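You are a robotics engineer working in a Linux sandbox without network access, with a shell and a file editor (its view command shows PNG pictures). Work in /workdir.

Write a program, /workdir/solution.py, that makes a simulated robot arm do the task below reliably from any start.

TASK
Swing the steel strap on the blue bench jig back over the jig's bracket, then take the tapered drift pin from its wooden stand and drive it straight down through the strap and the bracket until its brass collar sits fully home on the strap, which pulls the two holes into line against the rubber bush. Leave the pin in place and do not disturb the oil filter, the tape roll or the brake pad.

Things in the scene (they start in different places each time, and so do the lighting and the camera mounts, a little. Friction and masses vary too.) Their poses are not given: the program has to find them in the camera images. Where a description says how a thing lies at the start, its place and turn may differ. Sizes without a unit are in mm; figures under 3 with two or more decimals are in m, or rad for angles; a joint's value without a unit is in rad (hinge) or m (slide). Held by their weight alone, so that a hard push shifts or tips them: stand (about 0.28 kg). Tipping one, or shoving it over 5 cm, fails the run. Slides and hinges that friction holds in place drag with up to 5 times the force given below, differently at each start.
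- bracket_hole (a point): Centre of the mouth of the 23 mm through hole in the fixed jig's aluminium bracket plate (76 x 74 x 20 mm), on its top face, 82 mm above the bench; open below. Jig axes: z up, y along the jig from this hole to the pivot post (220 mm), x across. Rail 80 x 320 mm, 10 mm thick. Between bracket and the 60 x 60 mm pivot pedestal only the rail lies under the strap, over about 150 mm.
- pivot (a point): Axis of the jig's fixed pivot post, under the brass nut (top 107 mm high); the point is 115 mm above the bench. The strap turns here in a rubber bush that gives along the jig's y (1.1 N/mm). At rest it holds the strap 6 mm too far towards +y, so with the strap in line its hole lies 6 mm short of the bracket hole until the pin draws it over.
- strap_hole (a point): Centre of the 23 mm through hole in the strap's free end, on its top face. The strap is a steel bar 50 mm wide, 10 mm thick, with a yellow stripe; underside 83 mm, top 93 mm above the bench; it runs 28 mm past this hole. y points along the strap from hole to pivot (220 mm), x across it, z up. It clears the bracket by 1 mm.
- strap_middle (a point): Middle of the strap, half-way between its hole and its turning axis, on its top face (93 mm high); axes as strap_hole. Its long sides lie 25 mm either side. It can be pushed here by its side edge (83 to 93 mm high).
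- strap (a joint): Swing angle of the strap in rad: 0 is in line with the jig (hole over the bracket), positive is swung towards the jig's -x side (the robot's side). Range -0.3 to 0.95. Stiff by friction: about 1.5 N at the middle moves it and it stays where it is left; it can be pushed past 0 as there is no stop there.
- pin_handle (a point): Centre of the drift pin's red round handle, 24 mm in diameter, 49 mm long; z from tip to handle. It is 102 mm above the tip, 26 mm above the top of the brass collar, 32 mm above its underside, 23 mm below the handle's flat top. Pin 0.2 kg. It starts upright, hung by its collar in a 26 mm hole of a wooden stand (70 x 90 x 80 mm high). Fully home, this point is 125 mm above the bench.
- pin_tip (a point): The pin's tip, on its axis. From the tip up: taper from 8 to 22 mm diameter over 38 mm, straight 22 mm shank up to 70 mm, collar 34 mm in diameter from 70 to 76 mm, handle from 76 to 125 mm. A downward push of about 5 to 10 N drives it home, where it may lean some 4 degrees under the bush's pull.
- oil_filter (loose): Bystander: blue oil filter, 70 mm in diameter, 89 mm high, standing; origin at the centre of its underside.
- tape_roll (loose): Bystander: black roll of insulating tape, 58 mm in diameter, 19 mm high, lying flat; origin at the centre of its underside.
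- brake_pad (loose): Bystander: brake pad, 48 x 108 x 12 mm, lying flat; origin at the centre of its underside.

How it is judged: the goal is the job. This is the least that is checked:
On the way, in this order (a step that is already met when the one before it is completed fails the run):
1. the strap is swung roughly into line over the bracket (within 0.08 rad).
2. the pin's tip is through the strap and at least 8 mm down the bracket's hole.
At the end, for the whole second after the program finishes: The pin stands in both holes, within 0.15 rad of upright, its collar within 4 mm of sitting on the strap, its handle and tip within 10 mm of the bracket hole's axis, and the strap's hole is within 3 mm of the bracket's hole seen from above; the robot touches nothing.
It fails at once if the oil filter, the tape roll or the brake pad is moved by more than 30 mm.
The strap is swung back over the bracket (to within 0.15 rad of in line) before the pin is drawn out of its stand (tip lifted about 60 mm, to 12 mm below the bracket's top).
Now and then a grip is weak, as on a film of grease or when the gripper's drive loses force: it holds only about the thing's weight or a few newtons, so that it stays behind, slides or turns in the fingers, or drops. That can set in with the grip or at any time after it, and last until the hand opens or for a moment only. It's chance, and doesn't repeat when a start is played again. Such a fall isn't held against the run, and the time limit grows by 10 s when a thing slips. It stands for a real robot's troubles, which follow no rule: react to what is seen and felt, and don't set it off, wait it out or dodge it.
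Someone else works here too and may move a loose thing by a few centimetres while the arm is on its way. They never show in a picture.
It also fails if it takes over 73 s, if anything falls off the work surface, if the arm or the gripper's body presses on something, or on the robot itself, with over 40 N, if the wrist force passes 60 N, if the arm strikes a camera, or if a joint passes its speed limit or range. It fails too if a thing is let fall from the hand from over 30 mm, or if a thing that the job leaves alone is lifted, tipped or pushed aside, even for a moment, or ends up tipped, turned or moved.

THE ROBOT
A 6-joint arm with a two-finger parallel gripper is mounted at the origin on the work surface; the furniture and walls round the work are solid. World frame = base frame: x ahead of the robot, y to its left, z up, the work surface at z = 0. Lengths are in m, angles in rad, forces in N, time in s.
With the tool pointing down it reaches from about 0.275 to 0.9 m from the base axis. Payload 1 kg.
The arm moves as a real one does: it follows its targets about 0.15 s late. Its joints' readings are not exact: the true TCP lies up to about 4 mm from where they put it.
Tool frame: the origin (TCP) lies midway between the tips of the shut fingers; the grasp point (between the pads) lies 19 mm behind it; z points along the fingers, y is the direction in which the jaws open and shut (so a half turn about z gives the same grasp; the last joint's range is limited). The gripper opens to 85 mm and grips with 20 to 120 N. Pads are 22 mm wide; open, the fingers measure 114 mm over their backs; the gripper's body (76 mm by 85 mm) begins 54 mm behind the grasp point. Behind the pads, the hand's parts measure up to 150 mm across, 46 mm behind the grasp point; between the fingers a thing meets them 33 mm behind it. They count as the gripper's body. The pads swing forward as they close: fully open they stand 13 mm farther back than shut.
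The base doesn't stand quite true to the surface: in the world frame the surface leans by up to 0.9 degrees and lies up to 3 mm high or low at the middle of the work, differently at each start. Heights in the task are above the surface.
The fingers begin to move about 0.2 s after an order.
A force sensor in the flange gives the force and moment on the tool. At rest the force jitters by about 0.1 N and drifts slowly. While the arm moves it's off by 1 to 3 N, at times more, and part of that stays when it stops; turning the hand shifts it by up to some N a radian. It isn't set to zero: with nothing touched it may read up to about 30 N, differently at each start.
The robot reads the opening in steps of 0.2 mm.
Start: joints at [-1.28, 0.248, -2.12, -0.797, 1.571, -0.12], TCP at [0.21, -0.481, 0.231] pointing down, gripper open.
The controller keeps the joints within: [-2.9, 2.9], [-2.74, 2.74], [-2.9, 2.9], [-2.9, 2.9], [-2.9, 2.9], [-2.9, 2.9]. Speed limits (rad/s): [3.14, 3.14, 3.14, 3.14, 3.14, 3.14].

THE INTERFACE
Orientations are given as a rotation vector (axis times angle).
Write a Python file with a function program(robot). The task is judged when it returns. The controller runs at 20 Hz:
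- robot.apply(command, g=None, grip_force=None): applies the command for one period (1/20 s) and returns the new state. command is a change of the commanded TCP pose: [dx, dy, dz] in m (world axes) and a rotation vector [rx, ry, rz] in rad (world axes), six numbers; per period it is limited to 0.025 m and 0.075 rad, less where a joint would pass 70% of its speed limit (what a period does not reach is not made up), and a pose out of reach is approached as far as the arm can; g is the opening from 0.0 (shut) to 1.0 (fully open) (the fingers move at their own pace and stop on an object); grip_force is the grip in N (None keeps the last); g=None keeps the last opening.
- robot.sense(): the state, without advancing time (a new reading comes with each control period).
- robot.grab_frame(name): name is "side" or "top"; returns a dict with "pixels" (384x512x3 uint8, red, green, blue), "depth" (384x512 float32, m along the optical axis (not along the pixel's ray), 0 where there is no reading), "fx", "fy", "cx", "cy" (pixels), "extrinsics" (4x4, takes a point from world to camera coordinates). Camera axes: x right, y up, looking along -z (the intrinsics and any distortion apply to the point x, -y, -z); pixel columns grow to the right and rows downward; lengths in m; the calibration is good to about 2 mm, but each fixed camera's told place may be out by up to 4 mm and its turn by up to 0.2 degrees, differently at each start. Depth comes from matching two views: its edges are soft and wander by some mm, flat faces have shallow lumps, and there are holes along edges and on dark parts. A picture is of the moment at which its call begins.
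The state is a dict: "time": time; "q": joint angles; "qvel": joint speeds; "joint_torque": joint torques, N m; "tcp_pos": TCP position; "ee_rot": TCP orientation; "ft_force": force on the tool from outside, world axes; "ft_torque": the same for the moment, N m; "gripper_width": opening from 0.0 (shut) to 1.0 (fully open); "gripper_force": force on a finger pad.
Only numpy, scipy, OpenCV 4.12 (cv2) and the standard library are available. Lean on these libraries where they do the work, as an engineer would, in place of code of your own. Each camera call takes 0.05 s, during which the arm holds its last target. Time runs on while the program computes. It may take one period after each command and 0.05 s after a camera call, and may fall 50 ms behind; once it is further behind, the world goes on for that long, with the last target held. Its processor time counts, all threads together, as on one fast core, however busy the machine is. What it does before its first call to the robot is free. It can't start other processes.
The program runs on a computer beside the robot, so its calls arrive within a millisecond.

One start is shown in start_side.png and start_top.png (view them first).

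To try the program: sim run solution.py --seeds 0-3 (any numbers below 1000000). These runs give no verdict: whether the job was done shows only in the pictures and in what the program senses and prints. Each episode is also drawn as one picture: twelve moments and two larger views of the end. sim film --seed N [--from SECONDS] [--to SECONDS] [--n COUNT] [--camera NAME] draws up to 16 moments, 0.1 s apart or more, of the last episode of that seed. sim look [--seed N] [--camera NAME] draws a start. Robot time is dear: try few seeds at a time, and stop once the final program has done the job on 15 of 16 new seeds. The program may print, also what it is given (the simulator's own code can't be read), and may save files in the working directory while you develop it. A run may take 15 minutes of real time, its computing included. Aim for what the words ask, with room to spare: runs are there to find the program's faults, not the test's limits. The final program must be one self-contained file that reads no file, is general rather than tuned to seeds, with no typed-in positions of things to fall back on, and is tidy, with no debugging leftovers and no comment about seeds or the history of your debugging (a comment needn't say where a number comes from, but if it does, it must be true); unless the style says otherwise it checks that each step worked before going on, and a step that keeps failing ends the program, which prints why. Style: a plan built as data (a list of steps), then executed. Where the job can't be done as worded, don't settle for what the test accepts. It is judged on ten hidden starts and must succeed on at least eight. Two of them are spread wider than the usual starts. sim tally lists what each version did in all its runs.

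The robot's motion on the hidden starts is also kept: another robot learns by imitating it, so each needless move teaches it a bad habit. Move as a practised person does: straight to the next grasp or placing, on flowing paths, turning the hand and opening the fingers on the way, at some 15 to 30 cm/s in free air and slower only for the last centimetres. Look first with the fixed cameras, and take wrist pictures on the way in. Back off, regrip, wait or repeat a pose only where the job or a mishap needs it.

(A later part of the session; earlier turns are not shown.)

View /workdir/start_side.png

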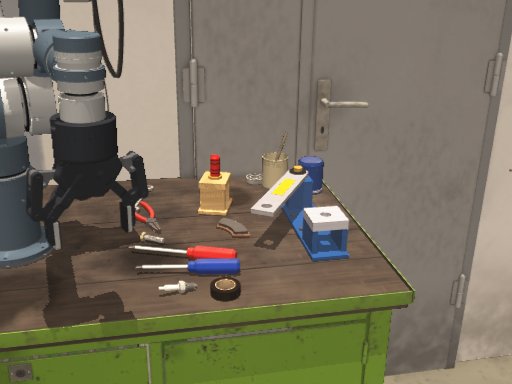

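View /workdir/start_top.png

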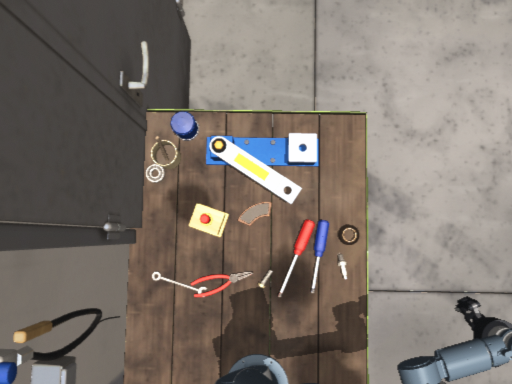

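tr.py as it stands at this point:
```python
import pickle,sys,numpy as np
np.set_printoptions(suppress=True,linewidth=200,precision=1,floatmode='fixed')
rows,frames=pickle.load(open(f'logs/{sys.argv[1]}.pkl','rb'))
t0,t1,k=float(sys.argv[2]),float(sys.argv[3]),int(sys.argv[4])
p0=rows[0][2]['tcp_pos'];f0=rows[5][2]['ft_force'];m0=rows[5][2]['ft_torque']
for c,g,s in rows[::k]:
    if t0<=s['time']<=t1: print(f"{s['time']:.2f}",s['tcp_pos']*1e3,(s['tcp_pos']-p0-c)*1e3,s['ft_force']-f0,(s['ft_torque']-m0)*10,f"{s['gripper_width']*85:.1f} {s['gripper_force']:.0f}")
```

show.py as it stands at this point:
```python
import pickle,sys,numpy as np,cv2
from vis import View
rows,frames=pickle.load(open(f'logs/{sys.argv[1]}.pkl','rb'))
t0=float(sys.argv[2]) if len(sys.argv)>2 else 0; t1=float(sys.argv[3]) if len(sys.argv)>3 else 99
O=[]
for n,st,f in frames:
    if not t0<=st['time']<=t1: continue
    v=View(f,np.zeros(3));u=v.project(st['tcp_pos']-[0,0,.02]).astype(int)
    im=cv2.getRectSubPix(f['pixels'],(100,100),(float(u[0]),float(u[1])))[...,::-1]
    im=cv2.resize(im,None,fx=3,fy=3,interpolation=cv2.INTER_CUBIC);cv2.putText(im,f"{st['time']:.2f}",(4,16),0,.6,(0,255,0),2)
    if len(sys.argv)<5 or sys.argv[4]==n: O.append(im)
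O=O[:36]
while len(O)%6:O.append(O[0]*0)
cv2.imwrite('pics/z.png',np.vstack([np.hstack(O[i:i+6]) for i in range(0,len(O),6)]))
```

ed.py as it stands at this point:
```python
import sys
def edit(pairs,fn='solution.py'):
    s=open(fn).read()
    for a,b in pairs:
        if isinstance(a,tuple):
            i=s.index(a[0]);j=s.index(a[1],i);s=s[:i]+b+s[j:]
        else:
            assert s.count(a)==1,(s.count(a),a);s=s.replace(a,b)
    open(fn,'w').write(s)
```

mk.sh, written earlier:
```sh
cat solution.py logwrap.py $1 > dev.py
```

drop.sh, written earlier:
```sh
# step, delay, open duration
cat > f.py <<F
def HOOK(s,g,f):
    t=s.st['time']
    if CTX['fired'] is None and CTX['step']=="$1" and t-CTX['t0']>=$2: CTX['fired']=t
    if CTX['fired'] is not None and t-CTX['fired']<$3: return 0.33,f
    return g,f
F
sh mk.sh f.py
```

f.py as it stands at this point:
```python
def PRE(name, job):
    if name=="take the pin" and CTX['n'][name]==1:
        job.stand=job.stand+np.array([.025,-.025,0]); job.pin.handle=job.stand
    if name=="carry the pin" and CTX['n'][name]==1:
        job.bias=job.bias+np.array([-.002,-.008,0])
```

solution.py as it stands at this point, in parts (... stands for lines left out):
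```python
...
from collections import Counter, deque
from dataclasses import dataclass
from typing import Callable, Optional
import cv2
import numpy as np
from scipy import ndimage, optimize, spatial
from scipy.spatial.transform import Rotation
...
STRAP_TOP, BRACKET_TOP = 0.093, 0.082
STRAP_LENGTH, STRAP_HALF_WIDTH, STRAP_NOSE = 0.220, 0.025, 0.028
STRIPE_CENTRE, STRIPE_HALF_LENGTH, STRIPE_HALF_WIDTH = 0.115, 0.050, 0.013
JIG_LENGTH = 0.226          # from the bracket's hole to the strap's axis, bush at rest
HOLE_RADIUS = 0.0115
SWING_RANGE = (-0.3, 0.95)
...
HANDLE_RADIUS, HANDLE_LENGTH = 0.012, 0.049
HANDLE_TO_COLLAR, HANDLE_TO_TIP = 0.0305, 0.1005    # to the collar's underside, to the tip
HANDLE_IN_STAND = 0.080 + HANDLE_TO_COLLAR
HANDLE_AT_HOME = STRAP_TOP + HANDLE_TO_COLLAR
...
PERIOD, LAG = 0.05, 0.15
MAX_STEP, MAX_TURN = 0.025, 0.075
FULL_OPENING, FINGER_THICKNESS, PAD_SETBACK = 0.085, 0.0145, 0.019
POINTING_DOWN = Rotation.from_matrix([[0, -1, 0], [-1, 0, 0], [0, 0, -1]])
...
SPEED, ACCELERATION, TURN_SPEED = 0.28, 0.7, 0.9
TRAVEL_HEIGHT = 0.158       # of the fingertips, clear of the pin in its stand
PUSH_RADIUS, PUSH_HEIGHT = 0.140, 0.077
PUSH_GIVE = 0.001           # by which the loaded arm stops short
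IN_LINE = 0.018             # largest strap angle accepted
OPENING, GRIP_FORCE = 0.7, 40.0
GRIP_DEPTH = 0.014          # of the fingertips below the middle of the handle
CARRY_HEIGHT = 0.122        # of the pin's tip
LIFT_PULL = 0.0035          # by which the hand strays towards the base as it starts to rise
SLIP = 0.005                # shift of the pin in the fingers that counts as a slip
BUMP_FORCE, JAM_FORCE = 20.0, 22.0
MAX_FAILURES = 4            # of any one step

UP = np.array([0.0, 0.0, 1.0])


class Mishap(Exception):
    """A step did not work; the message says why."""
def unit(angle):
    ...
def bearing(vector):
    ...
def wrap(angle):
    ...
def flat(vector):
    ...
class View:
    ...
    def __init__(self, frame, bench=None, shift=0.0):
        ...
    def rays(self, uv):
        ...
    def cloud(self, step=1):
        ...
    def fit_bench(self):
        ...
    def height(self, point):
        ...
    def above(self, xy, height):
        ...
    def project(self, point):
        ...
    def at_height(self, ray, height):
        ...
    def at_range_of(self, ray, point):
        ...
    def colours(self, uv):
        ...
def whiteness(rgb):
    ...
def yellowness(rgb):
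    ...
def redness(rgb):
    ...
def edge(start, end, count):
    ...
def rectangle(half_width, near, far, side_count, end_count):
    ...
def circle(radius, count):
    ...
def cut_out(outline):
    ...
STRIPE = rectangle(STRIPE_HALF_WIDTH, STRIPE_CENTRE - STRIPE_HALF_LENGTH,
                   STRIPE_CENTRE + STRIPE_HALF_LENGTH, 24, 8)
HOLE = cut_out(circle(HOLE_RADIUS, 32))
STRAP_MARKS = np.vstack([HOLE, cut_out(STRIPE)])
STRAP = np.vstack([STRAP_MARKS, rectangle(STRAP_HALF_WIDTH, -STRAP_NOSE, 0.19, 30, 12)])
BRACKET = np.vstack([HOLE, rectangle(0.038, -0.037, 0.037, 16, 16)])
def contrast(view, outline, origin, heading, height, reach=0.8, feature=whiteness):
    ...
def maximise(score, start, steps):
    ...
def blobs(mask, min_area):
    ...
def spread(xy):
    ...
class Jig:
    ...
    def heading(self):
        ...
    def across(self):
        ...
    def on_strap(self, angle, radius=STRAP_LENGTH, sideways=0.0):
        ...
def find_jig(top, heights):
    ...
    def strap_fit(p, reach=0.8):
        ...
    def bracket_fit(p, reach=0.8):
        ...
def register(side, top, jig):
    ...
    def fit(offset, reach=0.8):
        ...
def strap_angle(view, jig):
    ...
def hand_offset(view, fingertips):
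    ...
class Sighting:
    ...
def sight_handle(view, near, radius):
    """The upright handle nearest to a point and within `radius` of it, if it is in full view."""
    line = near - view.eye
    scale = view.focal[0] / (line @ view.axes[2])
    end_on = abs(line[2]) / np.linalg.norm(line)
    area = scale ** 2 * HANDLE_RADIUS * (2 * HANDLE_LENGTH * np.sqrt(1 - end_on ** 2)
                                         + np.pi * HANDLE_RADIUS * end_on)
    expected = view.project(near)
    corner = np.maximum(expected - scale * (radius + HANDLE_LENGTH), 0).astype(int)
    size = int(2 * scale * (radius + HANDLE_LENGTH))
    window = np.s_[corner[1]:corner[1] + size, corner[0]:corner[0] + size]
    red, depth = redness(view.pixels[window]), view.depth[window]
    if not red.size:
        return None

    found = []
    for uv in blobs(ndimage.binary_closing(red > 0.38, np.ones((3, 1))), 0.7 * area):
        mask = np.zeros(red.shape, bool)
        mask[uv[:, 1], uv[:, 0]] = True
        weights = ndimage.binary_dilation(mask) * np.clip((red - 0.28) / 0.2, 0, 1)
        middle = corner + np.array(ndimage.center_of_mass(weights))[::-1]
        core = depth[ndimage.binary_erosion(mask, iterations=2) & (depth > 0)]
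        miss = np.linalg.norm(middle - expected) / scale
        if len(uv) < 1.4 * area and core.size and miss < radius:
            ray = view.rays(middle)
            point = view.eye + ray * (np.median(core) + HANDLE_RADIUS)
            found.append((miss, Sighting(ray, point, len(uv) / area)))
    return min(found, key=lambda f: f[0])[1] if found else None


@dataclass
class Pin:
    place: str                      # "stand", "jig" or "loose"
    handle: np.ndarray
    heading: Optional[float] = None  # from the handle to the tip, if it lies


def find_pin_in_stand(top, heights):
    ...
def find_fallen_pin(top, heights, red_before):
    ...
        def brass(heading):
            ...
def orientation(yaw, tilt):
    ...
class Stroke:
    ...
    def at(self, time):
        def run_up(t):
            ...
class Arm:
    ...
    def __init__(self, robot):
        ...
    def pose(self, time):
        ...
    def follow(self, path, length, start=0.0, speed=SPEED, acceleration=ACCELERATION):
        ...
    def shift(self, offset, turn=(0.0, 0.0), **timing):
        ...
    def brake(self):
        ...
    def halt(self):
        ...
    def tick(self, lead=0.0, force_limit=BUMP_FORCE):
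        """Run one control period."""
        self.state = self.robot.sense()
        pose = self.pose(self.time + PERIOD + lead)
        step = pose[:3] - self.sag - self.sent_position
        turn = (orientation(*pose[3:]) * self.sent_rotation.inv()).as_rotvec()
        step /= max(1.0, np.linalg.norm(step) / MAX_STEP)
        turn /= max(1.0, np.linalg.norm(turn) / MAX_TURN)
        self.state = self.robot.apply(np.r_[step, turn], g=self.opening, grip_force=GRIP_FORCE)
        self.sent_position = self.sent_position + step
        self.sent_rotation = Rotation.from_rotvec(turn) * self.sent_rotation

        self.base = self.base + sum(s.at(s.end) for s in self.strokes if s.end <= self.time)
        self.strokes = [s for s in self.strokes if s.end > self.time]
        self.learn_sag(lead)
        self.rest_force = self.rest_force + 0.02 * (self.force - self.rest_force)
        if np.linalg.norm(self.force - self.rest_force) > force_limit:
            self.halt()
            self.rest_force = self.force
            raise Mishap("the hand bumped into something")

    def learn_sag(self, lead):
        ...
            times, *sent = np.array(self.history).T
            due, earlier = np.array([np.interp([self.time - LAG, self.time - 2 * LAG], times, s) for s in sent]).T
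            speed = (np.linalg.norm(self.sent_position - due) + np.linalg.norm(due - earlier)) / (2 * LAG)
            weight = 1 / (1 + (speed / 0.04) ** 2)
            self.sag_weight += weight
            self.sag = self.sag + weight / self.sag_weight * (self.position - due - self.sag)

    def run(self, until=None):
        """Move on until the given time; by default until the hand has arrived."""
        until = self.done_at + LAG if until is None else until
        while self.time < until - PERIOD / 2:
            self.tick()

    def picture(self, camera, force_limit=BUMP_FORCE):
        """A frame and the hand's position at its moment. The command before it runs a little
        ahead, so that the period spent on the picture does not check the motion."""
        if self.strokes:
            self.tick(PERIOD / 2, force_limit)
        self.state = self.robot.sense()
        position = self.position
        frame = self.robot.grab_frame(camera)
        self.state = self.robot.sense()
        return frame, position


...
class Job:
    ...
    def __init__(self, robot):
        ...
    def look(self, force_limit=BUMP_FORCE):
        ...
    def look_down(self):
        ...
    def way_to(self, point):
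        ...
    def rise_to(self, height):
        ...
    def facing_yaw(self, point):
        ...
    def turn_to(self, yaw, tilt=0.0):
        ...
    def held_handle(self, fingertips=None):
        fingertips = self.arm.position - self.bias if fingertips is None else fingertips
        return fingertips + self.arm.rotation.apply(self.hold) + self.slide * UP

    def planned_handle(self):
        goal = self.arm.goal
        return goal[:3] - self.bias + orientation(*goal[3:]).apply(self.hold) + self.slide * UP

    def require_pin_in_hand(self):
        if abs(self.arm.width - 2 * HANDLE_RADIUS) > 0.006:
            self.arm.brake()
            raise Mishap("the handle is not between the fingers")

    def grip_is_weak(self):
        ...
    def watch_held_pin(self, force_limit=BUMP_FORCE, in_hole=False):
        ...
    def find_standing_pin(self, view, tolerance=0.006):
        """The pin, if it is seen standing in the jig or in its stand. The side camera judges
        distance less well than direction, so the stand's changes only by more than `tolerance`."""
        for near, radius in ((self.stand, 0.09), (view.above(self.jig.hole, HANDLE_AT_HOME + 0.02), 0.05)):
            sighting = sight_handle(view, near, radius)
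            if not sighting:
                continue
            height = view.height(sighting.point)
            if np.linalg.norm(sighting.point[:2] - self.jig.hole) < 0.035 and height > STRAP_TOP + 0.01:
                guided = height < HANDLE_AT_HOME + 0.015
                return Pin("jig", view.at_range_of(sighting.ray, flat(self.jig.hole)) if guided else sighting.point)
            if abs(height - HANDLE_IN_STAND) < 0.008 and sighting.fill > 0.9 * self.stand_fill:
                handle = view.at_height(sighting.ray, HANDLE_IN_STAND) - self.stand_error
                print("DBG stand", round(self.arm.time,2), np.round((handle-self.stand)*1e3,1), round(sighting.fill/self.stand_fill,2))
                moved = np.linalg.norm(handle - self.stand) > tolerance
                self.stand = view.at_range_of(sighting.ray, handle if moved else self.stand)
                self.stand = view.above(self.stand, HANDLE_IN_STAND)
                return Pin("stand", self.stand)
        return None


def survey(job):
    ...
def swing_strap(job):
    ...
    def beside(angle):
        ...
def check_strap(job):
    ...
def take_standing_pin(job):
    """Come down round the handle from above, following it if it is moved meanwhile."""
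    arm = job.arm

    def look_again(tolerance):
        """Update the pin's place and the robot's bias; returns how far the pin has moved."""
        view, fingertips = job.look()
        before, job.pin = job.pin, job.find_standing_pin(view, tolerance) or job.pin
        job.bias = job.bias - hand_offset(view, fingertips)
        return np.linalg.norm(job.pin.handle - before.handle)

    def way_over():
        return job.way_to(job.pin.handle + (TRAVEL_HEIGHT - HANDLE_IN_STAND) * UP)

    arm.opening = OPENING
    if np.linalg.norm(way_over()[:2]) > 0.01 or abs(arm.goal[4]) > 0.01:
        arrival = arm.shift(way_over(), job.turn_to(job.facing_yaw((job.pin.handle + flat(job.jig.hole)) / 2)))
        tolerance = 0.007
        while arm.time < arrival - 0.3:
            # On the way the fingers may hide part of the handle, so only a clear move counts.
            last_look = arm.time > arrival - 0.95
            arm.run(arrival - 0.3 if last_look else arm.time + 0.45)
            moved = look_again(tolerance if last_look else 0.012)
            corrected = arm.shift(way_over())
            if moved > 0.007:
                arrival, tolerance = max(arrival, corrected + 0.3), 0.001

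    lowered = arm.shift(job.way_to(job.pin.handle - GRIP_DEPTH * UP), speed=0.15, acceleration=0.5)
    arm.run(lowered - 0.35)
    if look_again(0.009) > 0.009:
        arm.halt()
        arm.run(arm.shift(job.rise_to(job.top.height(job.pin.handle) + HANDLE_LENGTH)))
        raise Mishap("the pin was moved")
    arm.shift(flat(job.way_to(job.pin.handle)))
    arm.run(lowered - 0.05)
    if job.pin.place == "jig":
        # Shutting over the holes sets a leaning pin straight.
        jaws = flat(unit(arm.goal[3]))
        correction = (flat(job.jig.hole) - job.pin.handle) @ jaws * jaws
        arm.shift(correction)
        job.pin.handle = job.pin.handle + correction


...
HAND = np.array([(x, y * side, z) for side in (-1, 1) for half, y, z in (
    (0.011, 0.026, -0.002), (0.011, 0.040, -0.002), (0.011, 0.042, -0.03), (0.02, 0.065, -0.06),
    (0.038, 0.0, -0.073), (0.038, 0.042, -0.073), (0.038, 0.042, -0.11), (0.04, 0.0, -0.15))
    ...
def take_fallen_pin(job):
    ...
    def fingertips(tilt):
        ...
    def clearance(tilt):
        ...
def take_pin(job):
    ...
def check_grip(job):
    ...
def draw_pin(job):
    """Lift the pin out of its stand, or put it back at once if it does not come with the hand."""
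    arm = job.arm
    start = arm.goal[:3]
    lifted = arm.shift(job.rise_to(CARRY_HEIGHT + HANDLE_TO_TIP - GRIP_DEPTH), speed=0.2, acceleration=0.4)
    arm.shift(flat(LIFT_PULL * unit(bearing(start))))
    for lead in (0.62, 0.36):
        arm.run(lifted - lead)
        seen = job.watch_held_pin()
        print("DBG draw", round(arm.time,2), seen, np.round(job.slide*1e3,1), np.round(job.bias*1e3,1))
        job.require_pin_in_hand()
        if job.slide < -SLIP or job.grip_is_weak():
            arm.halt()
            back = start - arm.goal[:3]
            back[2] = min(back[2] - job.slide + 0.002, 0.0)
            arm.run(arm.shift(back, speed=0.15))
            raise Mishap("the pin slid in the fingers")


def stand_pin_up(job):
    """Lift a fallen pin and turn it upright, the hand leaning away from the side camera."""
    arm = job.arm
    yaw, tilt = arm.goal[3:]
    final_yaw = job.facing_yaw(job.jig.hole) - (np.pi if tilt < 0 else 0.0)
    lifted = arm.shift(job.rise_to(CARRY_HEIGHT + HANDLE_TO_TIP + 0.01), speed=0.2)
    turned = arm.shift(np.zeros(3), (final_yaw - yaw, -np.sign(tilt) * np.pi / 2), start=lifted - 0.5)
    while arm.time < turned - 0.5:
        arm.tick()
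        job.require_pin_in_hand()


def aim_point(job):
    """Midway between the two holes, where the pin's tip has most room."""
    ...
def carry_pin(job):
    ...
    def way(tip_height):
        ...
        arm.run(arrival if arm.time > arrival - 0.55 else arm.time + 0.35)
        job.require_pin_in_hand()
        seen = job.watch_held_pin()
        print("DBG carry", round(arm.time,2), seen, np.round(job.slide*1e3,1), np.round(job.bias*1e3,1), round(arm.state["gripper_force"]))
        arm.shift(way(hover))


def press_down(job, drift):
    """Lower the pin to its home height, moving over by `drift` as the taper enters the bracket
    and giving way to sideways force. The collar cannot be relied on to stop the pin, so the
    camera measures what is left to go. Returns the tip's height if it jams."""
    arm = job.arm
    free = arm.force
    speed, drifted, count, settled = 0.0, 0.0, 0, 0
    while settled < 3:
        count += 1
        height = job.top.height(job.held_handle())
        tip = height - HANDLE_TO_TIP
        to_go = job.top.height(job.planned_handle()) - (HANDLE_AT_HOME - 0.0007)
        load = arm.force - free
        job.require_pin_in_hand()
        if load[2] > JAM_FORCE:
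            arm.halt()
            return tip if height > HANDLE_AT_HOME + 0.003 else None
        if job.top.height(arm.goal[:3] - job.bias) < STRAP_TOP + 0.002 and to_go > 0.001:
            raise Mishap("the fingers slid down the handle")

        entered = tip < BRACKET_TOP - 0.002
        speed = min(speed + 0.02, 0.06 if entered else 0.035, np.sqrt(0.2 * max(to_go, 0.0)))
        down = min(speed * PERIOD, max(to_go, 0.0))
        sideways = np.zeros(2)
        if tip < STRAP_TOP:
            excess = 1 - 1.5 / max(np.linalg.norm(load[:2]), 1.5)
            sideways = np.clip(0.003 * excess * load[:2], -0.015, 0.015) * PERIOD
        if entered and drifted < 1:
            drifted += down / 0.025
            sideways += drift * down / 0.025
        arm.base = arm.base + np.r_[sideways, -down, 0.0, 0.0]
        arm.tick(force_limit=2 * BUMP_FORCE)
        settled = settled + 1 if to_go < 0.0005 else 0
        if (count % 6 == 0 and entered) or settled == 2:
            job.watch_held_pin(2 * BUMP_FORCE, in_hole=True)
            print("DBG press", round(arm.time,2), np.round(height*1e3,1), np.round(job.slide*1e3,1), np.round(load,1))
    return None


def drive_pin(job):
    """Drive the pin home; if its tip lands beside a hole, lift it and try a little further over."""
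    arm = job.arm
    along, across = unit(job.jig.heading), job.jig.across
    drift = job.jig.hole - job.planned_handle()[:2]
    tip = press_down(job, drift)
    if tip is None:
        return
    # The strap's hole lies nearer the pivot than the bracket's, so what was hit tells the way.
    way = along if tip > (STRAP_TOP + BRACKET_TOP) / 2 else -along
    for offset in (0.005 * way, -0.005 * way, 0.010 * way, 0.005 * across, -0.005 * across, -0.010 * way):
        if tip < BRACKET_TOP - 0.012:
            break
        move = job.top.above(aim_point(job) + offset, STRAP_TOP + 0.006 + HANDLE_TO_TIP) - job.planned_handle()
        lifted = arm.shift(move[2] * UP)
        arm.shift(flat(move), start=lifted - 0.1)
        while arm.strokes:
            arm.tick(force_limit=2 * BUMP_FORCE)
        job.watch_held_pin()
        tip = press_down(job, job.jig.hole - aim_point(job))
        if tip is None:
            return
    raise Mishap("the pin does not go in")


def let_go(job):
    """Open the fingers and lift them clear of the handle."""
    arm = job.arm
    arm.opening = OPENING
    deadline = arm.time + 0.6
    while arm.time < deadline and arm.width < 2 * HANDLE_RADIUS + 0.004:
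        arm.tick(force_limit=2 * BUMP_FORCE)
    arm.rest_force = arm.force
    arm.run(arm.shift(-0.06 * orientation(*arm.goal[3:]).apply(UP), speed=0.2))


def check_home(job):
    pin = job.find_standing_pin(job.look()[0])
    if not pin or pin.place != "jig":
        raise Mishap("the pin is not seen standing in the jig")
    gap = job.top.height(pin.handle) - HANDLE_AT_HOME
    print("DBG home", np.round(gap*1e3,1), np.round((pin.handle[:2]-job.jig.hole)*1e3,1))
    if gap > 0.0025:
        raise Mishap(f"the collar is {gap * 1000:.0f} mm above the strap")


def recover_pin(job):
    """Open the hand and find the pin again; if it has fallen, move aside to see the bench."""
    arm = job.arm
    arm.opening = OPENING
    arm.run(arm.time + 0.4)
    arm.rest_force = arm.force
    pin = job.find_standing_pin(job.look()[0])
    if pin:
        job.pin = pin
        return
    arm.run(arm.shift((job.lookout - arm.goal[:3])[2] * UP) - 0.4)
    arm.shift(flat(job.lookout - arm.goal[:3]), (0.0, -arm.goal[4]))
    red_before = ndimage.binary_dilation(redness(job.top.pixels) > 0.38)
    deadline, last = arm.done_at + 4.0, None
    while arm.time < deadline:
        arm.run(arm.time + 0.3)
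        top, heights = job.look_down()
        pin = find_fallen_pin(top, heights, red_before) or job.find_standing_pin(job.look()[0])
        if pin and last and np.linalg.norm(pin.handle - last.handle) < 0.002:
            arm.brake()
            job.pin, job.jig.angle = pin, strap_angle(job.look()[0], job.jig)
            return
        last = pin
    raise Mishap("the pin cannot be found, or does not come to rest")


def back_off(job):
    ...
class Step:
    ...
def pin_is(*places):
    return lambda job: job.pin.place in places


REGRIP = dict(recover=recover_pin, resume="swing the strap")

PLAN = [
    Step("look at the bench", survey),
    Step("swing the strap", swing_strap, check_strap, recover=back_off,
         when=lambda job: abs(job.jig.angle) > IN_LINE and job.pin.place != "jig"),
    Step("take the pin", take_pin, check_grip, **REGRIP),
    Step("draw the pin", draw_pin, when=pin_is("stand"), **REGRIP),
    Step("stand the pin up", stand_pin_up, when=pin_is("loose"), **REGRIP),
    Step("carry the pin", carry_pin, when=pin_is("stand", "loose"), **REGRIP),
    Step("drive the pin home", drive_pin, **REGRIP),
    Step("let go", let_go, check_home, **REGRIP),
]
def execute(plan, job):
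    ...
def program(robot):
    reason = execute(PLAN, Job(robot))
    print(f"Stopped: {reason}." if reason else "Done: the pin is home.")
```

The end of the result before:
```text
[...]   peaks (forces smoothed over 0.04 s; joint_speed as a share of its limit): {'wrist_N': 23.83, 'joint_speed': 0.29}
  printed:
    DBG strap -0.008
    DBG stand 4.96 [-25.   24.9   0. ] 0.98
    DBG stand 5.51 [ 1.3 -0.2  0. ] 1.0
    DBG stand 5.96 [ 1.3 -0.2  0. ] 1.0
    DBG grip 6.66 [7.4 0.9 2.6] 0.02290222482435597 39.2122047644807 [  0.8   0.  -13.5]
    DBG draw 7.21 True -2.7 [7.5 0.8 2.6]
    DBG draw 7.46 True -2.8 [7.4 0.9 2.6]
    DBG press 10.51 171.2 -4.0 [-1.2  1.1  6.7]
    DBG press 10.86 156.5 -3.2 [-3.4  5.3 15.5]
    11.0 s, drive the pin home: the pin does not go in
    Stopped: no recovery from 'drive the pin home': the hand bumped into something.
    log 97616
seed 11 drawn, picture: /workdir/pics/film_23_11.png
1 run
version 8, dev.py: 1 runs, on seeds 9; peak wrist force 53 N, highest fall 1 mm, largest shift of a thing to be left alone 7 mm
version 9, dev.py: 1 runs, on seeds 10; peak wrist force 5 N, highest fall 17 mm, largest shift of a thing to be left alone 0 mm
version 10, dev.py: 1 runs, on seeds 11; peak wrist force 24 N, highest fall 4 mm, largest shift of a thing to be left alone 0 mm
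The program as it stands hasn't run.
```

```bash
cd /workdir; python3 tr.py 10908 6.9 9 1; python3 show.py 10908 6.3; cp pics/z.png pics/z1.png; python3 tr.py 97616 9.2 12 1; python3 show.py 97616 8.5; python3 -c "
import cv2,numpy as np
cv2.imwrite('pics/z.png',np.vstack([cv2.imread('pics/z1.png'),cv2.imread('pics/z.png')]))"; sim film --seed 9 --from 7.2 --to 8.4 --n 8
```

View /workdir/pics/z.png

```text
6.91 [381.1 212.8  98.5] [ 4.0 -5.6  9.8] [ 0.6  1.3 -0.5] [ 1.3  0.0 -0.4] 59.6 0
6.96 [380.7 213.1  98.1] [ 3.8 -5.4  9.4] [ 0.5  0.9 -0.2] [ 1.3 -0.1 -0.5] 53.8 0
7.01 [380.4 213.2  97.7] [ 3.5 -5.3  9.2] [-0.0  1.5 -0.2] [ 1.3 -0.1 -0.5] 46.4 0
7.06 [379.9 213.3  97.3] [ 3.2 -5.1  8.9] [ 0.5  1.1 -0.3] [ 1.2 -0.1 -0.4] 38.8 0
7.11 [379.6 213.4  96.9] [ 2.9 -5.0  8.6] [ 0.9  1.1 -0.9] [ 1.2 -0.1 -0.4] 31.4 0
7.16 [379.1 213.7  96.6] [ 2.4 -4.8  8.3] [ 0.1  2.9 -0.1] [ 2.8 -0.5 -0.5] 23.9 3
7.21 [379.3 213.8  96.8] [ 2.7 -4.6  8.6] [0.1 1.0 3.0] [ 0.6  2.7 -0.4] 22.9 39
7.26 [379.3 213.8  96.8] [ 2.1 -5.0  8.5] [-0.4  0.9  3.5] [ 0.6  2.8 -0.5] 22.9 40
7.31 [379.4 213.8  96.8] [ 0.2 -6.0  8.0] [-1.5  0.4  6.3] [-0.6  5.3 -0.4] 22.9 40
7.36 [379.4 213.8  96.8] [-0.2 -6.2  6.5] [-1.4  0.1  6.6] [-1.0  5.2 -0.5] 22.9 40
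7.41 [379.5 213.9  96.8] [ 0.0 -6.1  3.8] [-1.6  0.1  7.0] [-1.5  5.2 -0.4] 22.9 40
7.46 [379.0 214.0  95.9] [-0.5 -6.0 -1.2] [ 0.7  2.5 -0.6] [ 1.8 -0.3 -0.5] 27.6 0
7.51 [378.0 213.5  96.5] [-1.6 -6.5 -6.5] [-0.6  0.6 -2.0] [ 1.0  0.4 -0.5] 27.9 0
7.56 [378.5 213.8  99.9] [ -1.0  -6.2 -10.3] [-0.6  1.5 -1.3] [ 1.2 -0.2 -0.4] 28.1 0
7.61 [379.1 214.0 104.9] [ -0.4  -6.0 -13.8] [-0.0  2.1 -1.0] [ 1.1 -0.2 -0.4] 28.1 0
7.66 [379.2 214.0 110.9] [ -0.4  -5.9 -17.3] [-0.5  0.7 -0.6] [ 1.2 -0.1 -0.5] 28.1 0
7.71 [379.2 214.0 118.2] [ -0.3  -5.9 -24.9] [ 0.7  2.2 -0.7] [ 1.2 -0.2 -0.5] 28.1 0
7.81 [380.3 214.7 137.7] [ 3.0 -4.5 18.9] [ 0.9  1.4 -0.3] [ 1.0  0.6 -0.4] 28.1 0
7.86 [383.8 216.5 144.0] [ 6.8 -2.4 28.1] [1.5 2.2 5.0] [ 1.7 -0.8 -0.4] 22.1 0
7.91 [382.9 215.7 137.7] [ 6.2 -2.7 25.3] [ 1.3  1.7 -1.2] [ 1.3 -1.0 -0.5] 14.8 0
7.96 [384.7 217.6 136.3] [ 8.1 -0.6 25.5] [-8.2  0.6 29.8] [-3.1 19.5 -0.8] 7.4 15
8.01 [388.9 220.0 136.5] [ 5.9 -3.0  7.7] [-13.4   0.1  56.4] [-2.5 26.5 -0.8] 1.0 29
9.21 [ 648.0 -193.8  205.4] [-2.3 -0.0 10.1] [ 1.5 -0.3 -0.9] [-0.4 -1.1 -0.4] 22.9 39
9.31 [ 648.6 -195.9  199.6] [-1.0 -2.3  8.4] [-0.2  2.9 -2.0] [ 0.6 -0.7 -0.3] 22.9 39
9.36 [ 648.8 -196.3  197.1] [ 0.6 -3.2  8.7] [-0.8  2.6 -3.6] [ 0.8  0.0 -0.3] 22.9 39
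9.41 [ 650.6 -197.1  196.7] [ 2.4 -4.1 10.6] [ 0.6  2.5 -2.0] [ 0.5 -1.5 -0.3] 22.9 39
9.46 [ 651.3 -197.6  196.2] [ 3.1 -4.5 11.8] [ 0.3  2.2 -0.7] [ 0.5 -0.9 -0.3] 22.9 39
9.51 [ 650.9 -197.4  193.7] [ 2.7 -4.3 11.1] [ 1.0  2.1 -2.1] [ 0.6 -1.0 -0.3] 22.9 39
9.56 [ 649.9 -197.0  190.4] [ 1.7 -4.0  9.6] [-0.1  1.6 -2.8] [ 0.8 -0.3 -0.4] 22.9 39
9.61 [ 649.3 -197.0  187.8] [ 1.2 -3.9  8.7] [-0.2  2.4 -2.2] [ 0.8 -0.4 -0.3] 22.9 39
9.66 [ 649.4 -197.1  186.1] [ 1.3 -4.0  8.8] [ 0.8  1.9 -2.0] [ 0.6 -0.6 -0.4] 22.9 39
9.71 [ 649.7 -197.3  184.7] [ 1.5 -4.2  9.1] [ 0.0  2.2 -2.0] [ 0.6 -0.7 -0.3] 22.9 39
9.76 [ 649.8 -197.4  183.1] [ 1.6 -4.3  9.2] [-0.3  2.6 -1.7] [ 0.6 -0.7 -0.3] 22.9 39
9.81 [ 649.7 -197.4  181.2] [ 1.5 -4.3  9.1] [ 0.4  1.5 -1.4] [ 0.6 -0.6 -0.2] 22.9 39
9.86 [ 649.5 -197.4  179.3] [ 1.4 -4.3  8.9] [-0.5  2.2 -1.1] [ 0.6 -0.6 -0.4] 22.9 39
9.91 [ 649.5 -197.4  177.5] [ 1.3 -4.3  8.8] [-0.5  1.8 -1.8] [ 0.7 -0.6 -0.3] 22.9 39
9.96 [ 649.5 -197.4  175.7] [ 1.3 -4.3  8.8] [-0.1  2.3 -1.1] [ 0.7 -0.6 -0.3] 22.9 39
10.01 [ 649.6 -197.5  174.2] [ 1.5 -4.4  9.0] [-0.0  2.7 -1.0] [ 0.9 -0.2 -0.3] 22.9 39
10.06 [ 649.8 -197.6  172.7] [ 1.7 -4.5  9.3] [0.1 2.1 0.3] [ 0.8  0.1 -0.4] 22.9 39
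10.11 [ 650.0 -197.7  171.4] [ 1.9 -4.6  9.7] [0.3 2.7 0.6] [ 0.9  0.4 -0.3] 22.9 40
10.16 [ 650.2 -197.8  169.9] [ 2.0 -4.7  9.9] [-0.2  2.5  1.7] [ 1.0  0.7 -0.3] 22.9 40
10.21 [ 650.3 -197.8  168.3] [ 2.1 -4.7 10.1] [0.1 1.8 1.3] [ 1.2  1.0 -0.3] 22.9 40
10.26 [ 650.3 -197.8  166.6] [ 2.4 -4.4 11.3] [0.1 2.7 2.7] [ 1.3  1.2 -0.4] 22.9 40
10.31 [ 650.5 -197.9  165.0] [ 2.7 -4.2 12.6] [-0.2  2.3  3.3] [ 1.6  1.6 -0.4] 22.9 40
10.36 [ 650.7 -198.0  163.0] [ 3.1 -4.0 13.6] [-0.6  2.4  4.4] [ 1.8  1.8 -0.3] 22.9 40
10.41 [ 650.7 -198.2  160.6] [ 3.3 -3.9 14.2] [-0.9  2.7  5.3] [ 2.5  1.7 -0.4] 22.9 40
10.46 [ 650.7 -198.4  157.8] [ 3.5 -3.8 14.5] [-0.5  3.7  6.5] [ 3.0  1.7 -0.4] 22.9 40
10.56 [ 651.1 -198.4  152.9] [ 4.0 -3.6 12.6] [0.1 3.9 8.5] [ 5.6  1.3 -0.3] 22.9 40
10.61 [ 651.4 -198.4  151.5] [ 4.6 -3.4 14.2] [-1.4  4.8 10.2] [ 7.3  3.1 -0.3] 22.9 41
10.66 [ 651.9 -198.3  150.1] [ 5.4 -3.2 15.8] [-2.1  5.4 12.2] [ 9.6  5.2 -0.2] 22.9 41
10.71 [ 652.0 -198.0  147.9] [ 6.0 -3.0 16.7] [-2.7  6.5 12.8] [11.4  6.1 -0.2] 22.9 41
10.76 [ 652.0 -197.7  145.3] [ 6.4 -3.2 17.1] [-3.1  6.9 14.1] [13.3  7.2 -0.1] 22.9 41
10.81 [ 652.1 -197.3  142.9] [ 6.9 -3.4 17.7] [-3.8  7.7 15.5] [15.0  8.5 -0.1] 22.9 41
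10.91 [ 651.9 -196.5  138.1] [ 7.3 -3.4 15.9] [-4.4  9.3 17.8] [17.9 10.0  0.0] 22.9 42
10.96 [ 651.8 -196.3  136.5] [ 7.9 -3.9 17.2] [-4.8  9.5 20.2] [19.6 12.6 -0.0] 22.9 42
11.01 [ 651.8 -196.0  135.1] [ 8.5 -4.4 18.4] [-6.5 10.4 21.4] [21.1 14.9  0.1] 22.9 42
11.06 [ 651.6 -195.7  133.0] [ 1.5 -4.0  2.5] [-5.6 10.1 22.5] [21.2 12.8  0.2] 22.9 42
picture: /workdir/pics/part_1_9.png
```

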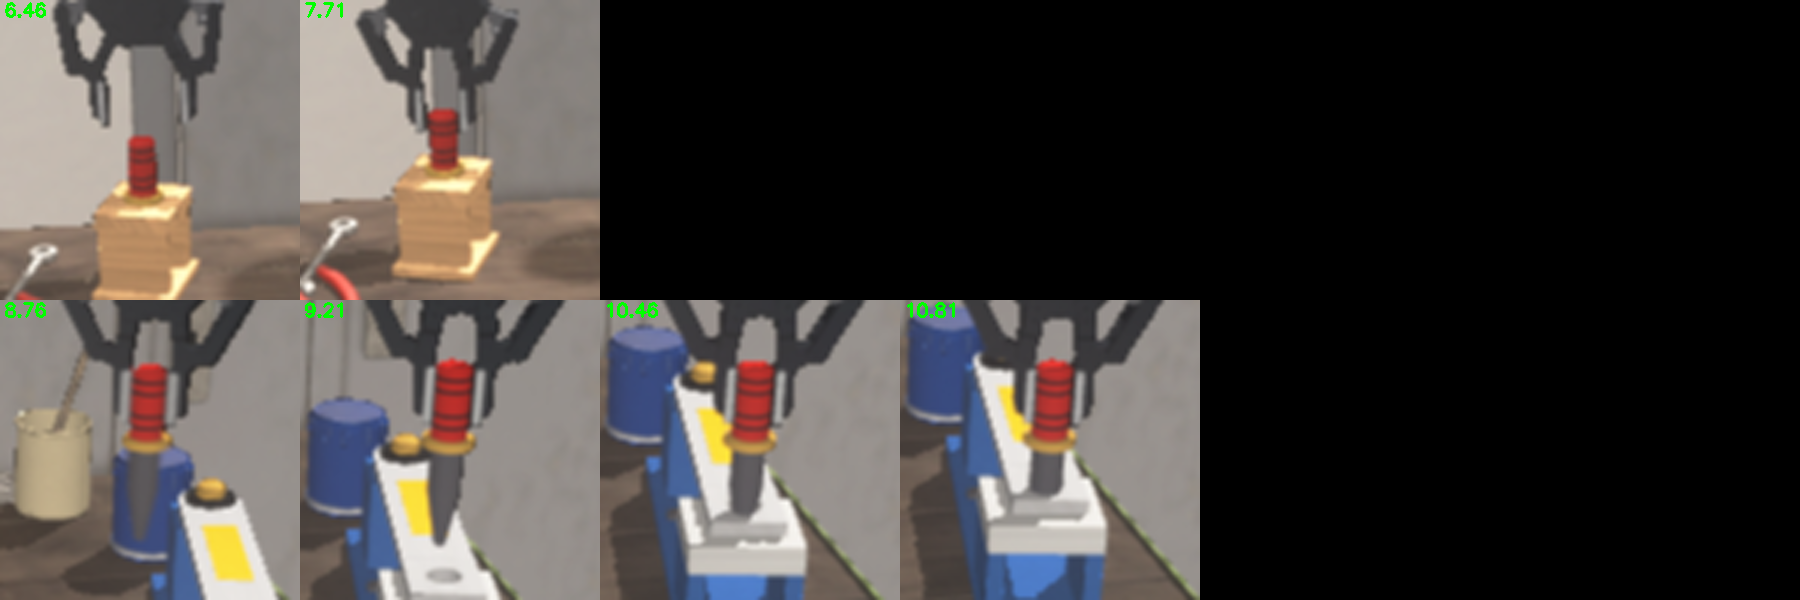

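```bash
cd /workdir; cat > e4.py <<'E'
from ed import edit
edit([
("""        self.rest_force = self.rest_force + 0.02 * (self.force - self.rest_force)
        if np.linalg.norm(self.force - self.rest_force) > force_limit:
            self.halt()
            self.rest_force = self.force
            raise Mishap("the hand bumped into something")
""","""        load = self.force - self.rest_force
        if np.linalg.norm(load) > force_limit:
            self.give_way(load)
            raise Mishap("the hand bumped into something")
        if np.linalg.norm(load) < BUMP_FORCE / 2:
            self.rest_force = self.rest_force + 0.02 * load

    def give_way(self, load):
        \"\"\"Stop, and ease off the way the load pushes.\"\"\"
        self.halt()
        self.base[:3] += 0.003 * load / np.linalg.norm(load)
        for _ in range(6):
            self.tick(force_limit=np.inf)
"""),
("""    def run(self, until=None):
        \"\"\"Move on until the given time; by default until the hand has arrived.\"\"\"
        until = self.done_at + LAG if until is None else until
        while self.time < until - PERIOD / 2:
            self.tick()
""","""    def run(self, until=None):
        \"\"\"Move on until the given time; by default until the hand has arrived.\"\"\"
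        until = self.done_at + LAG if until is None else until
        while self.time < until - PERIOD / 2:
            self.tick()

    def open(self):
        \"\"\"Open the fingers and wait until they are off the handle.\"\"\"
        self.opening = OPENING
        deadline = self.time + 0.8
        while self.time < deadline and self.width < 2 * HANDLE_RADIUS + 0.004:
            self.tick(force_limit=PRESS_LIMIT)
"""),
("BUMP_FORCE, JAM_FORCE = 20.0, 22.0\n","BUMP_FORCE = 18.0           # stops any free move\nLANDED_FORCE = 12.0         # means that the tip has missed a hole\nDRIVE_FORCE = 25.0          # the most that the pin is pushed with\nPRESS_LIMIT = 35.0          # takes BUMP_FORCE's place while the pin is in the holes\nSEATED = 0.0025             # largest gap under the collar accepted\n"),
(('        if job.slide < -SLIP or job.grip_is_weak():','def stand_pin_up'),'''        if job.slide < -SLIP or job.grip_is_weak():
            put_back(job, start)
            raise Mishap("the pin slid in the fingers")


def put_back(job, start):
    """Stop the lift and, if the pin has come some way out of its stand, lower it in again."""
    arm = job.arm
    arm.brake()
    if job.held_handle()[2] - job.stand[2] < 0.008:
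        return
    arm.run()
    job.require_pin_in_hand()
    job.watch_held_pin()
    down = min(job.stand[2] + 0.003 - job.planned_handle()[2], 0.0)
    lowered = arm.shift(flat(start - arm.goal[:3]) + down * UP, speed=0.07)
    while arm.time < lowered:
        job.require_pin_in_hand()
        arm.tick()


'''),
(("def press_down(","def recover_pin"),'''def press_down(job, drift):
    """Lower the pin to its home height, moving over by `drift` as the taper enters the bracket
    and giving way to sideways force. The collar cannot be relied on to stop the pin, so the
    camera measures what is left to go. Returns the tip's height if it jams."""
    arm = job.arm
    free = arm.force
    speed, drifted = 0.0, 0.0
    ticks, stalled, arrived = 0, 0, 0
    while arrived < 3:
        job.require_pin_in_hand()
        height = job.top.height(job.held_handle())
        tip = height - HANDLE_TO_TIP
        entered = tip < BRACKET_TOP - 0.005
        to_go = max(job.top.height(job.planned_handle()) - HANDLE_AT_HOME + 0.0005, 0.0)
        load = arm.force - free
        side_load = np.linalg.norm(load[:2])

        stalled = stalled + 1 if load[2] > 0.8 * DRIVE_FORCE else 0
        if stalled > 15 or load[2] > (1.15 * DRIVE_FORCE if entered else LANDED_FORCE):
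            arm.give_way(load)
            return tip if height > HANDLE_AT_HOME + SEATED else None
        if job.top.height(arm.goal[:3] - job.bias) < STRAP_TOP + 0.002 and to_go > 0.001:
            raise Mishap("the fingers slid down the handle")

        ease = np.clip((DRIVE_FORCE - load[2]) / 18, 0, 1) * np.clip((10 - side_load) / 6, 0.2, 1)
        speed = min(speed + 0.02, ease * (0.06 if entered else 0.035), np.sqrt(0.2 * to_go))
        down = min(speed * PERIOD, to_go)
        sideways = np.zeros(2)
        if tip < STRAP_TOP and side_load > 1.5:
            sideways += min(0.003 * (side_load - 1.5), 0.015) * PERIOD * load[:2] / side_load
        if entered and drifted < 1:
            drifted += down / 0.025
            sideways += drift * down / 0.025
        arm.base = arm.base + np.r_[sideways, -down, 0.0, 0.0]
        arm.tick(force_limit=PRESS_LIMIT)

        ticks += 1
        arrived = arrived + 1 if to_go < 0.0005 else 0
        if entered and (ticks % 6 == 0 or arrived == 2):
            job.watch_held_pin(PRESS_LIMIT, in_hole=True)
            print("DBG press", round(arm.time,2), np.round(height*1e3,1), np.round(job.slide*1e3,1), np.round(load,1))
    return None


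def drive_pin(job):
    """Drive the pin home; if its tip lands beside a hole, lift it and try a little further over."""
    arm = job.arm
    tip = press_down(job, job.jig.hole - job.planned_handle()[:2])
    if tip is None:
        return
    # The strap's hole lies nearer the pivot than the bracket's, so what was hit tells the way.
    along = unit(job.jig.heading) * (1 if tip > (STRAP_TOP + BRACKET_TOP) / 2 else -1)
    across = job.jig.across
    for offset in 0.006 * np.array([along, -along, 2 * along, across, -across, -2 * along]):
        print("DBG landed", round(arm.time,2), tip)
        if tip < BRACKET_TOP - 0.012:
            break
        move = job.top.above(aim_point(job) + offset, STRAP_TOP + 0.006 + HANDLE_TO_TIP) - job.planned_handle()
        lifted = arm.shift(move[2] * UP)
        arm.run(arm.shift(flat(move), start=lifted - 0.1) + PERIOD)
        job.watch_held_pin()
        tip = press_down(job, job.jig.hole - aim_point(job))
        if tip is None:
            return
    raise Mishap("the pin does not go in")


def let_go(job):
    """Open the fingers and draw them clear of the handle."""
    arm = job.arm
    arm.open()
    if np.linalg.norm(job.way_to(job.top.above(job.jig.hole, HANDLE_AT_HOME))) < 0.07:
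        arm.run(arm.shift(-0.06 * orientation(*arm.goal[3:]).apply(UP), speed=0.2))


def check_home(job):
    pin = job.find_standing_pin(job.look()[0])
    if not pin or pin.place == "stand":
        raise Mishap("the pin is not seen standing in the jig")
    job.pin = pin
    print("DBG home", np.round((pin.handle[:2]-job.jig.hole)*1e3,1))
    if pin.place != "home":
        raise Mishap(f"the collar is {job.collar_gap() * 1000:.0f} mm above the strap")


'''),
("""                guided = height < HANDLE_AT_HOME + 0.015
                return Pin("jig", view.at_range_of(sighting.ray, flat(self.jig.hole)) if guided else sighting.point)
""","""                if height > HANDLE_AT_HOME + 0.015:     # so high up, it may lean any way
                    return Pin("jig", sighting.point)
                handle = view.at_range_of(sighting.ray, flat(self.jig.hole))
                return Pin("home" if view.height(handle) < HANDLE_AT_HOME + SEATED else "jig", handle)
"""),
("    def require_pin_in_hand(self):","    def collar_gap(self):\n        return self.top.height(self.pin.handle) - HANDLE_AT_HOME\n\n    def require_pin_in_hand(self):"),
('# "stand", "jig" or "loose"','# "stand", "loose", "jig" (part of the way in) or "home"'),
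("""    arm.opening = OPENING
    arm.run(arm.time + 0.4)
    arm.rest_force = arm.force
""","""    arm.open()
    arm.run(arm.time + 0.2)
"""),
('job.pin.place != "jig"),','job.pin.place in ("stand", "loose")),'),
('take_pin, check_grip, **REGRIP)','take_pin, check_grip, when=pin_is("stand", "loose", "jig"), **REGRIP)'),
('drive_pin, **REGRIP)','drive_pin, when=pin_is("stand", "loose", "jig"), **REGRIP)'),
("""    reason = execute(PLAN, Job(robot))
    print(f"Stopped: {reason}." if reason else "Done: the pin is home.")
""","""    job = Job(robot)
    reason = execute(PLAN, job)
    if reason:
        print(f"Stopped: {reason}.")
    else:
        print(f"Done: the pin is home, its collar {job.collar_gap() * 1000:+.1f} mm from the strap's top face.")
"""),
])
E
python3 e4.py
F='DBG \(push\|stand\|carry\)\|peaks_\|1 run'
sh mk.sh f.py;  sim run dev.py --seeds 11 | grep -v "$F"
sh drop.sh "draw the pin" 0.0 0.35; sim run dev.py --seeds 9 | grep -v "$F"
cat > f2.py <<'E'
def PRE(name, job):
    if name=="carry the pin" and CTX['n'][name]==1:
        job.bias=job.bias+np.array([.003,.011,0])
_w=Job.grip_is_weak
def _weak(job):
    if CTX['step']=="draw the pin" and CTX['n']["draw the pin"]==1 and job.arm.time-CTX['t0']>.7: return True
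    return _w(job)
Job.grip_is_weak=_weak
E
sh mk.sh f2.py;  sim run dev.py --seeds 12 | grep -v "$F";  sim tally | tail -4
```

```text
seed 11: ran (14.86 s, 0.06 s of it while the program computed)
  peaks (forces smoothed over 0.04 s; joint_speed as a share of its limit): {'wrist_N': 21.67, 'joint_speed': 0.29}
  printed:
    DBG strap -0.008
    DBG grip 6.66 [7.4 0.9 2.6] 0.02290222482435597 39.2122047644807 [  0.8   0.  -13.5]
    DBG draw 7.21 True -2.7 [7.5 0.8 2.6]
    DBG draw 7.46 True -2.8 [7.4 0.9 2.6]
    DBG press 10.51 172.1 -3.9 [-1.2  1.   6.4]
    DBG press 10.86 158.3 -3.3 [-2.8  4.4 14.1]
    DBG press 11.21 152.0 -3.5 [-2.8  5.7 17.9]
    DBG press 11.56 148.5 -3.2 [-0.8  5.  19.4]
    DBG press 11.91 144.7 -2.6 [-0.   3.1 21.3]
    DBG press 12.26 141.5 -2.5 [-0.1  2.4 22.5]
    DBG press 12.61 138.7 -2.4 [-0.6  1.4 22.8]
    DBG landed 12.91 0.03755089180464877
    12.9 s, drive the pin home: the pin does not go in
    Stopped: no recovery from 'drive the pin home': the hand bumped into something.
    log 97616
seed 11 drawn, picture: /workdir/pics/film_24_11.png
seed 9: ran (17.12 s, 0.12 s of it while the program computed)
  peaks (forces smoothed over 0.04 s; joint_speed as a share of its limit): {'wrist_N': 7.29, 'joint_speed': 0.3}
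  printed:
    DBG strap 0.003
    DBG grip 7.21 [-3.5  1.5 -1.1] 0.02290222482435597 39.36700822901912 [  1.1   0.  -12.7]
    DBG draw 7.76 True -20.7 [-3.5  1.5 -1.1]
    7.9 s, draw the pin: the handle is not between the fingers
    DBG grip 9.71 [-3.8  1.6 -1.1] 0.02290222482435597 39.434320848667994 [  0.9   0.  -13.1]
    DBG draw 10.26 True 0.1 [-2.7  1.5 -1.1]
    DBG draw 10.51 True 0.2 [-2.8  1.5 -1.1]
    DBG press 13.76 170.5 0.1 [0.1 0.4 0.1]
    DBG press 14.11 153.9 -0.1 [-0.7  2.1  1.8]
    DBG press 14.46 136.9 -0.7 [3.8 1.9 2.6]
    DBG press 14.81 124.5 -0.8 [4.5 1.8 3.1]
    DBG home [ 1.1 -0.3]
    Done: the pin is home, its collar -6.0 mm from the strap's top face.
    log 10908
seed 9 drawn, picture: /workdir/pics/film_25_9.png
seed 12: ran (18.99 s, 0.14 s of it while the program computed)
  peaks (forces smoothed over 0.04 s; joint_speed as a share of its limit): {'wrist_N': 17.07, 'joint_speed': 0.29}
  printed:
    DBG strap -0.004
    DBG grip 6.66 [ 3.6  1.6 -2.2] 0.02290222482435597 39.38363373919856 [  0.7   0.  -13.2]
    DBG draw 7.21 True -1.4 [ 3.9  1.5 -2.2]
    DBG draw 7.46 True -1.0 [ 3.4  1.6 -2.2]
    9.2 s, draw the pin: the pin slid in the fingers
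    DBG grip 10.31 [ 3.4  1.6 -2.2] 0.02290222482435597 39.73932070657611 [  0.3   0.  -13.7]
    DBG draw 10.86 True -1.2 [ 4.1  1.5 -2.2]
    DBG draw 11.11 True -1.3 [ 3.8  1.6 -2.2]
    DBG landed 14.11 0.08544719074641394
    DBG press 15.51 175.5 1.6 [-0.7 -0.2  0.7]
    DBG press 15.86 158.8 0.4 [-2.  -2.5  2. ]
    DBG press 16.21 140.1 -0.7 [-0.2 -4.7  4.3]
    DBG press 16.56 126.0 -0.9 [ 1.3 -3.   3.2]
    DBG press 16.66 123.6 -1.1 [ 2.  -2.4  3.9]
    DBG home [ 0.9 -0.3]
    Done: the pin is home, its collar -6.3 mm from the strap's top face.
    log 79668
seed 12 drawn, picture: /workdir/pics/film_26_12.png
version 11, dev.py: 1 runs, on seeds 11; peak wrist force 22 N, highest fall 9 mm, largest shift of a thing to be left alone 0 mm
version 12, dev.py: 1 runs, on seeds 9; peak wrist force 7 N, highest fall 0 mm, largest shift of a thing to be left alone 0 mm
version 13, dev.py: 1 runs, on seeds 12; peak wrist force 17 N, highest fall 2 mm, largest shift of a thing to be left alone 0 mm
The program as it stands hasn't run.
```

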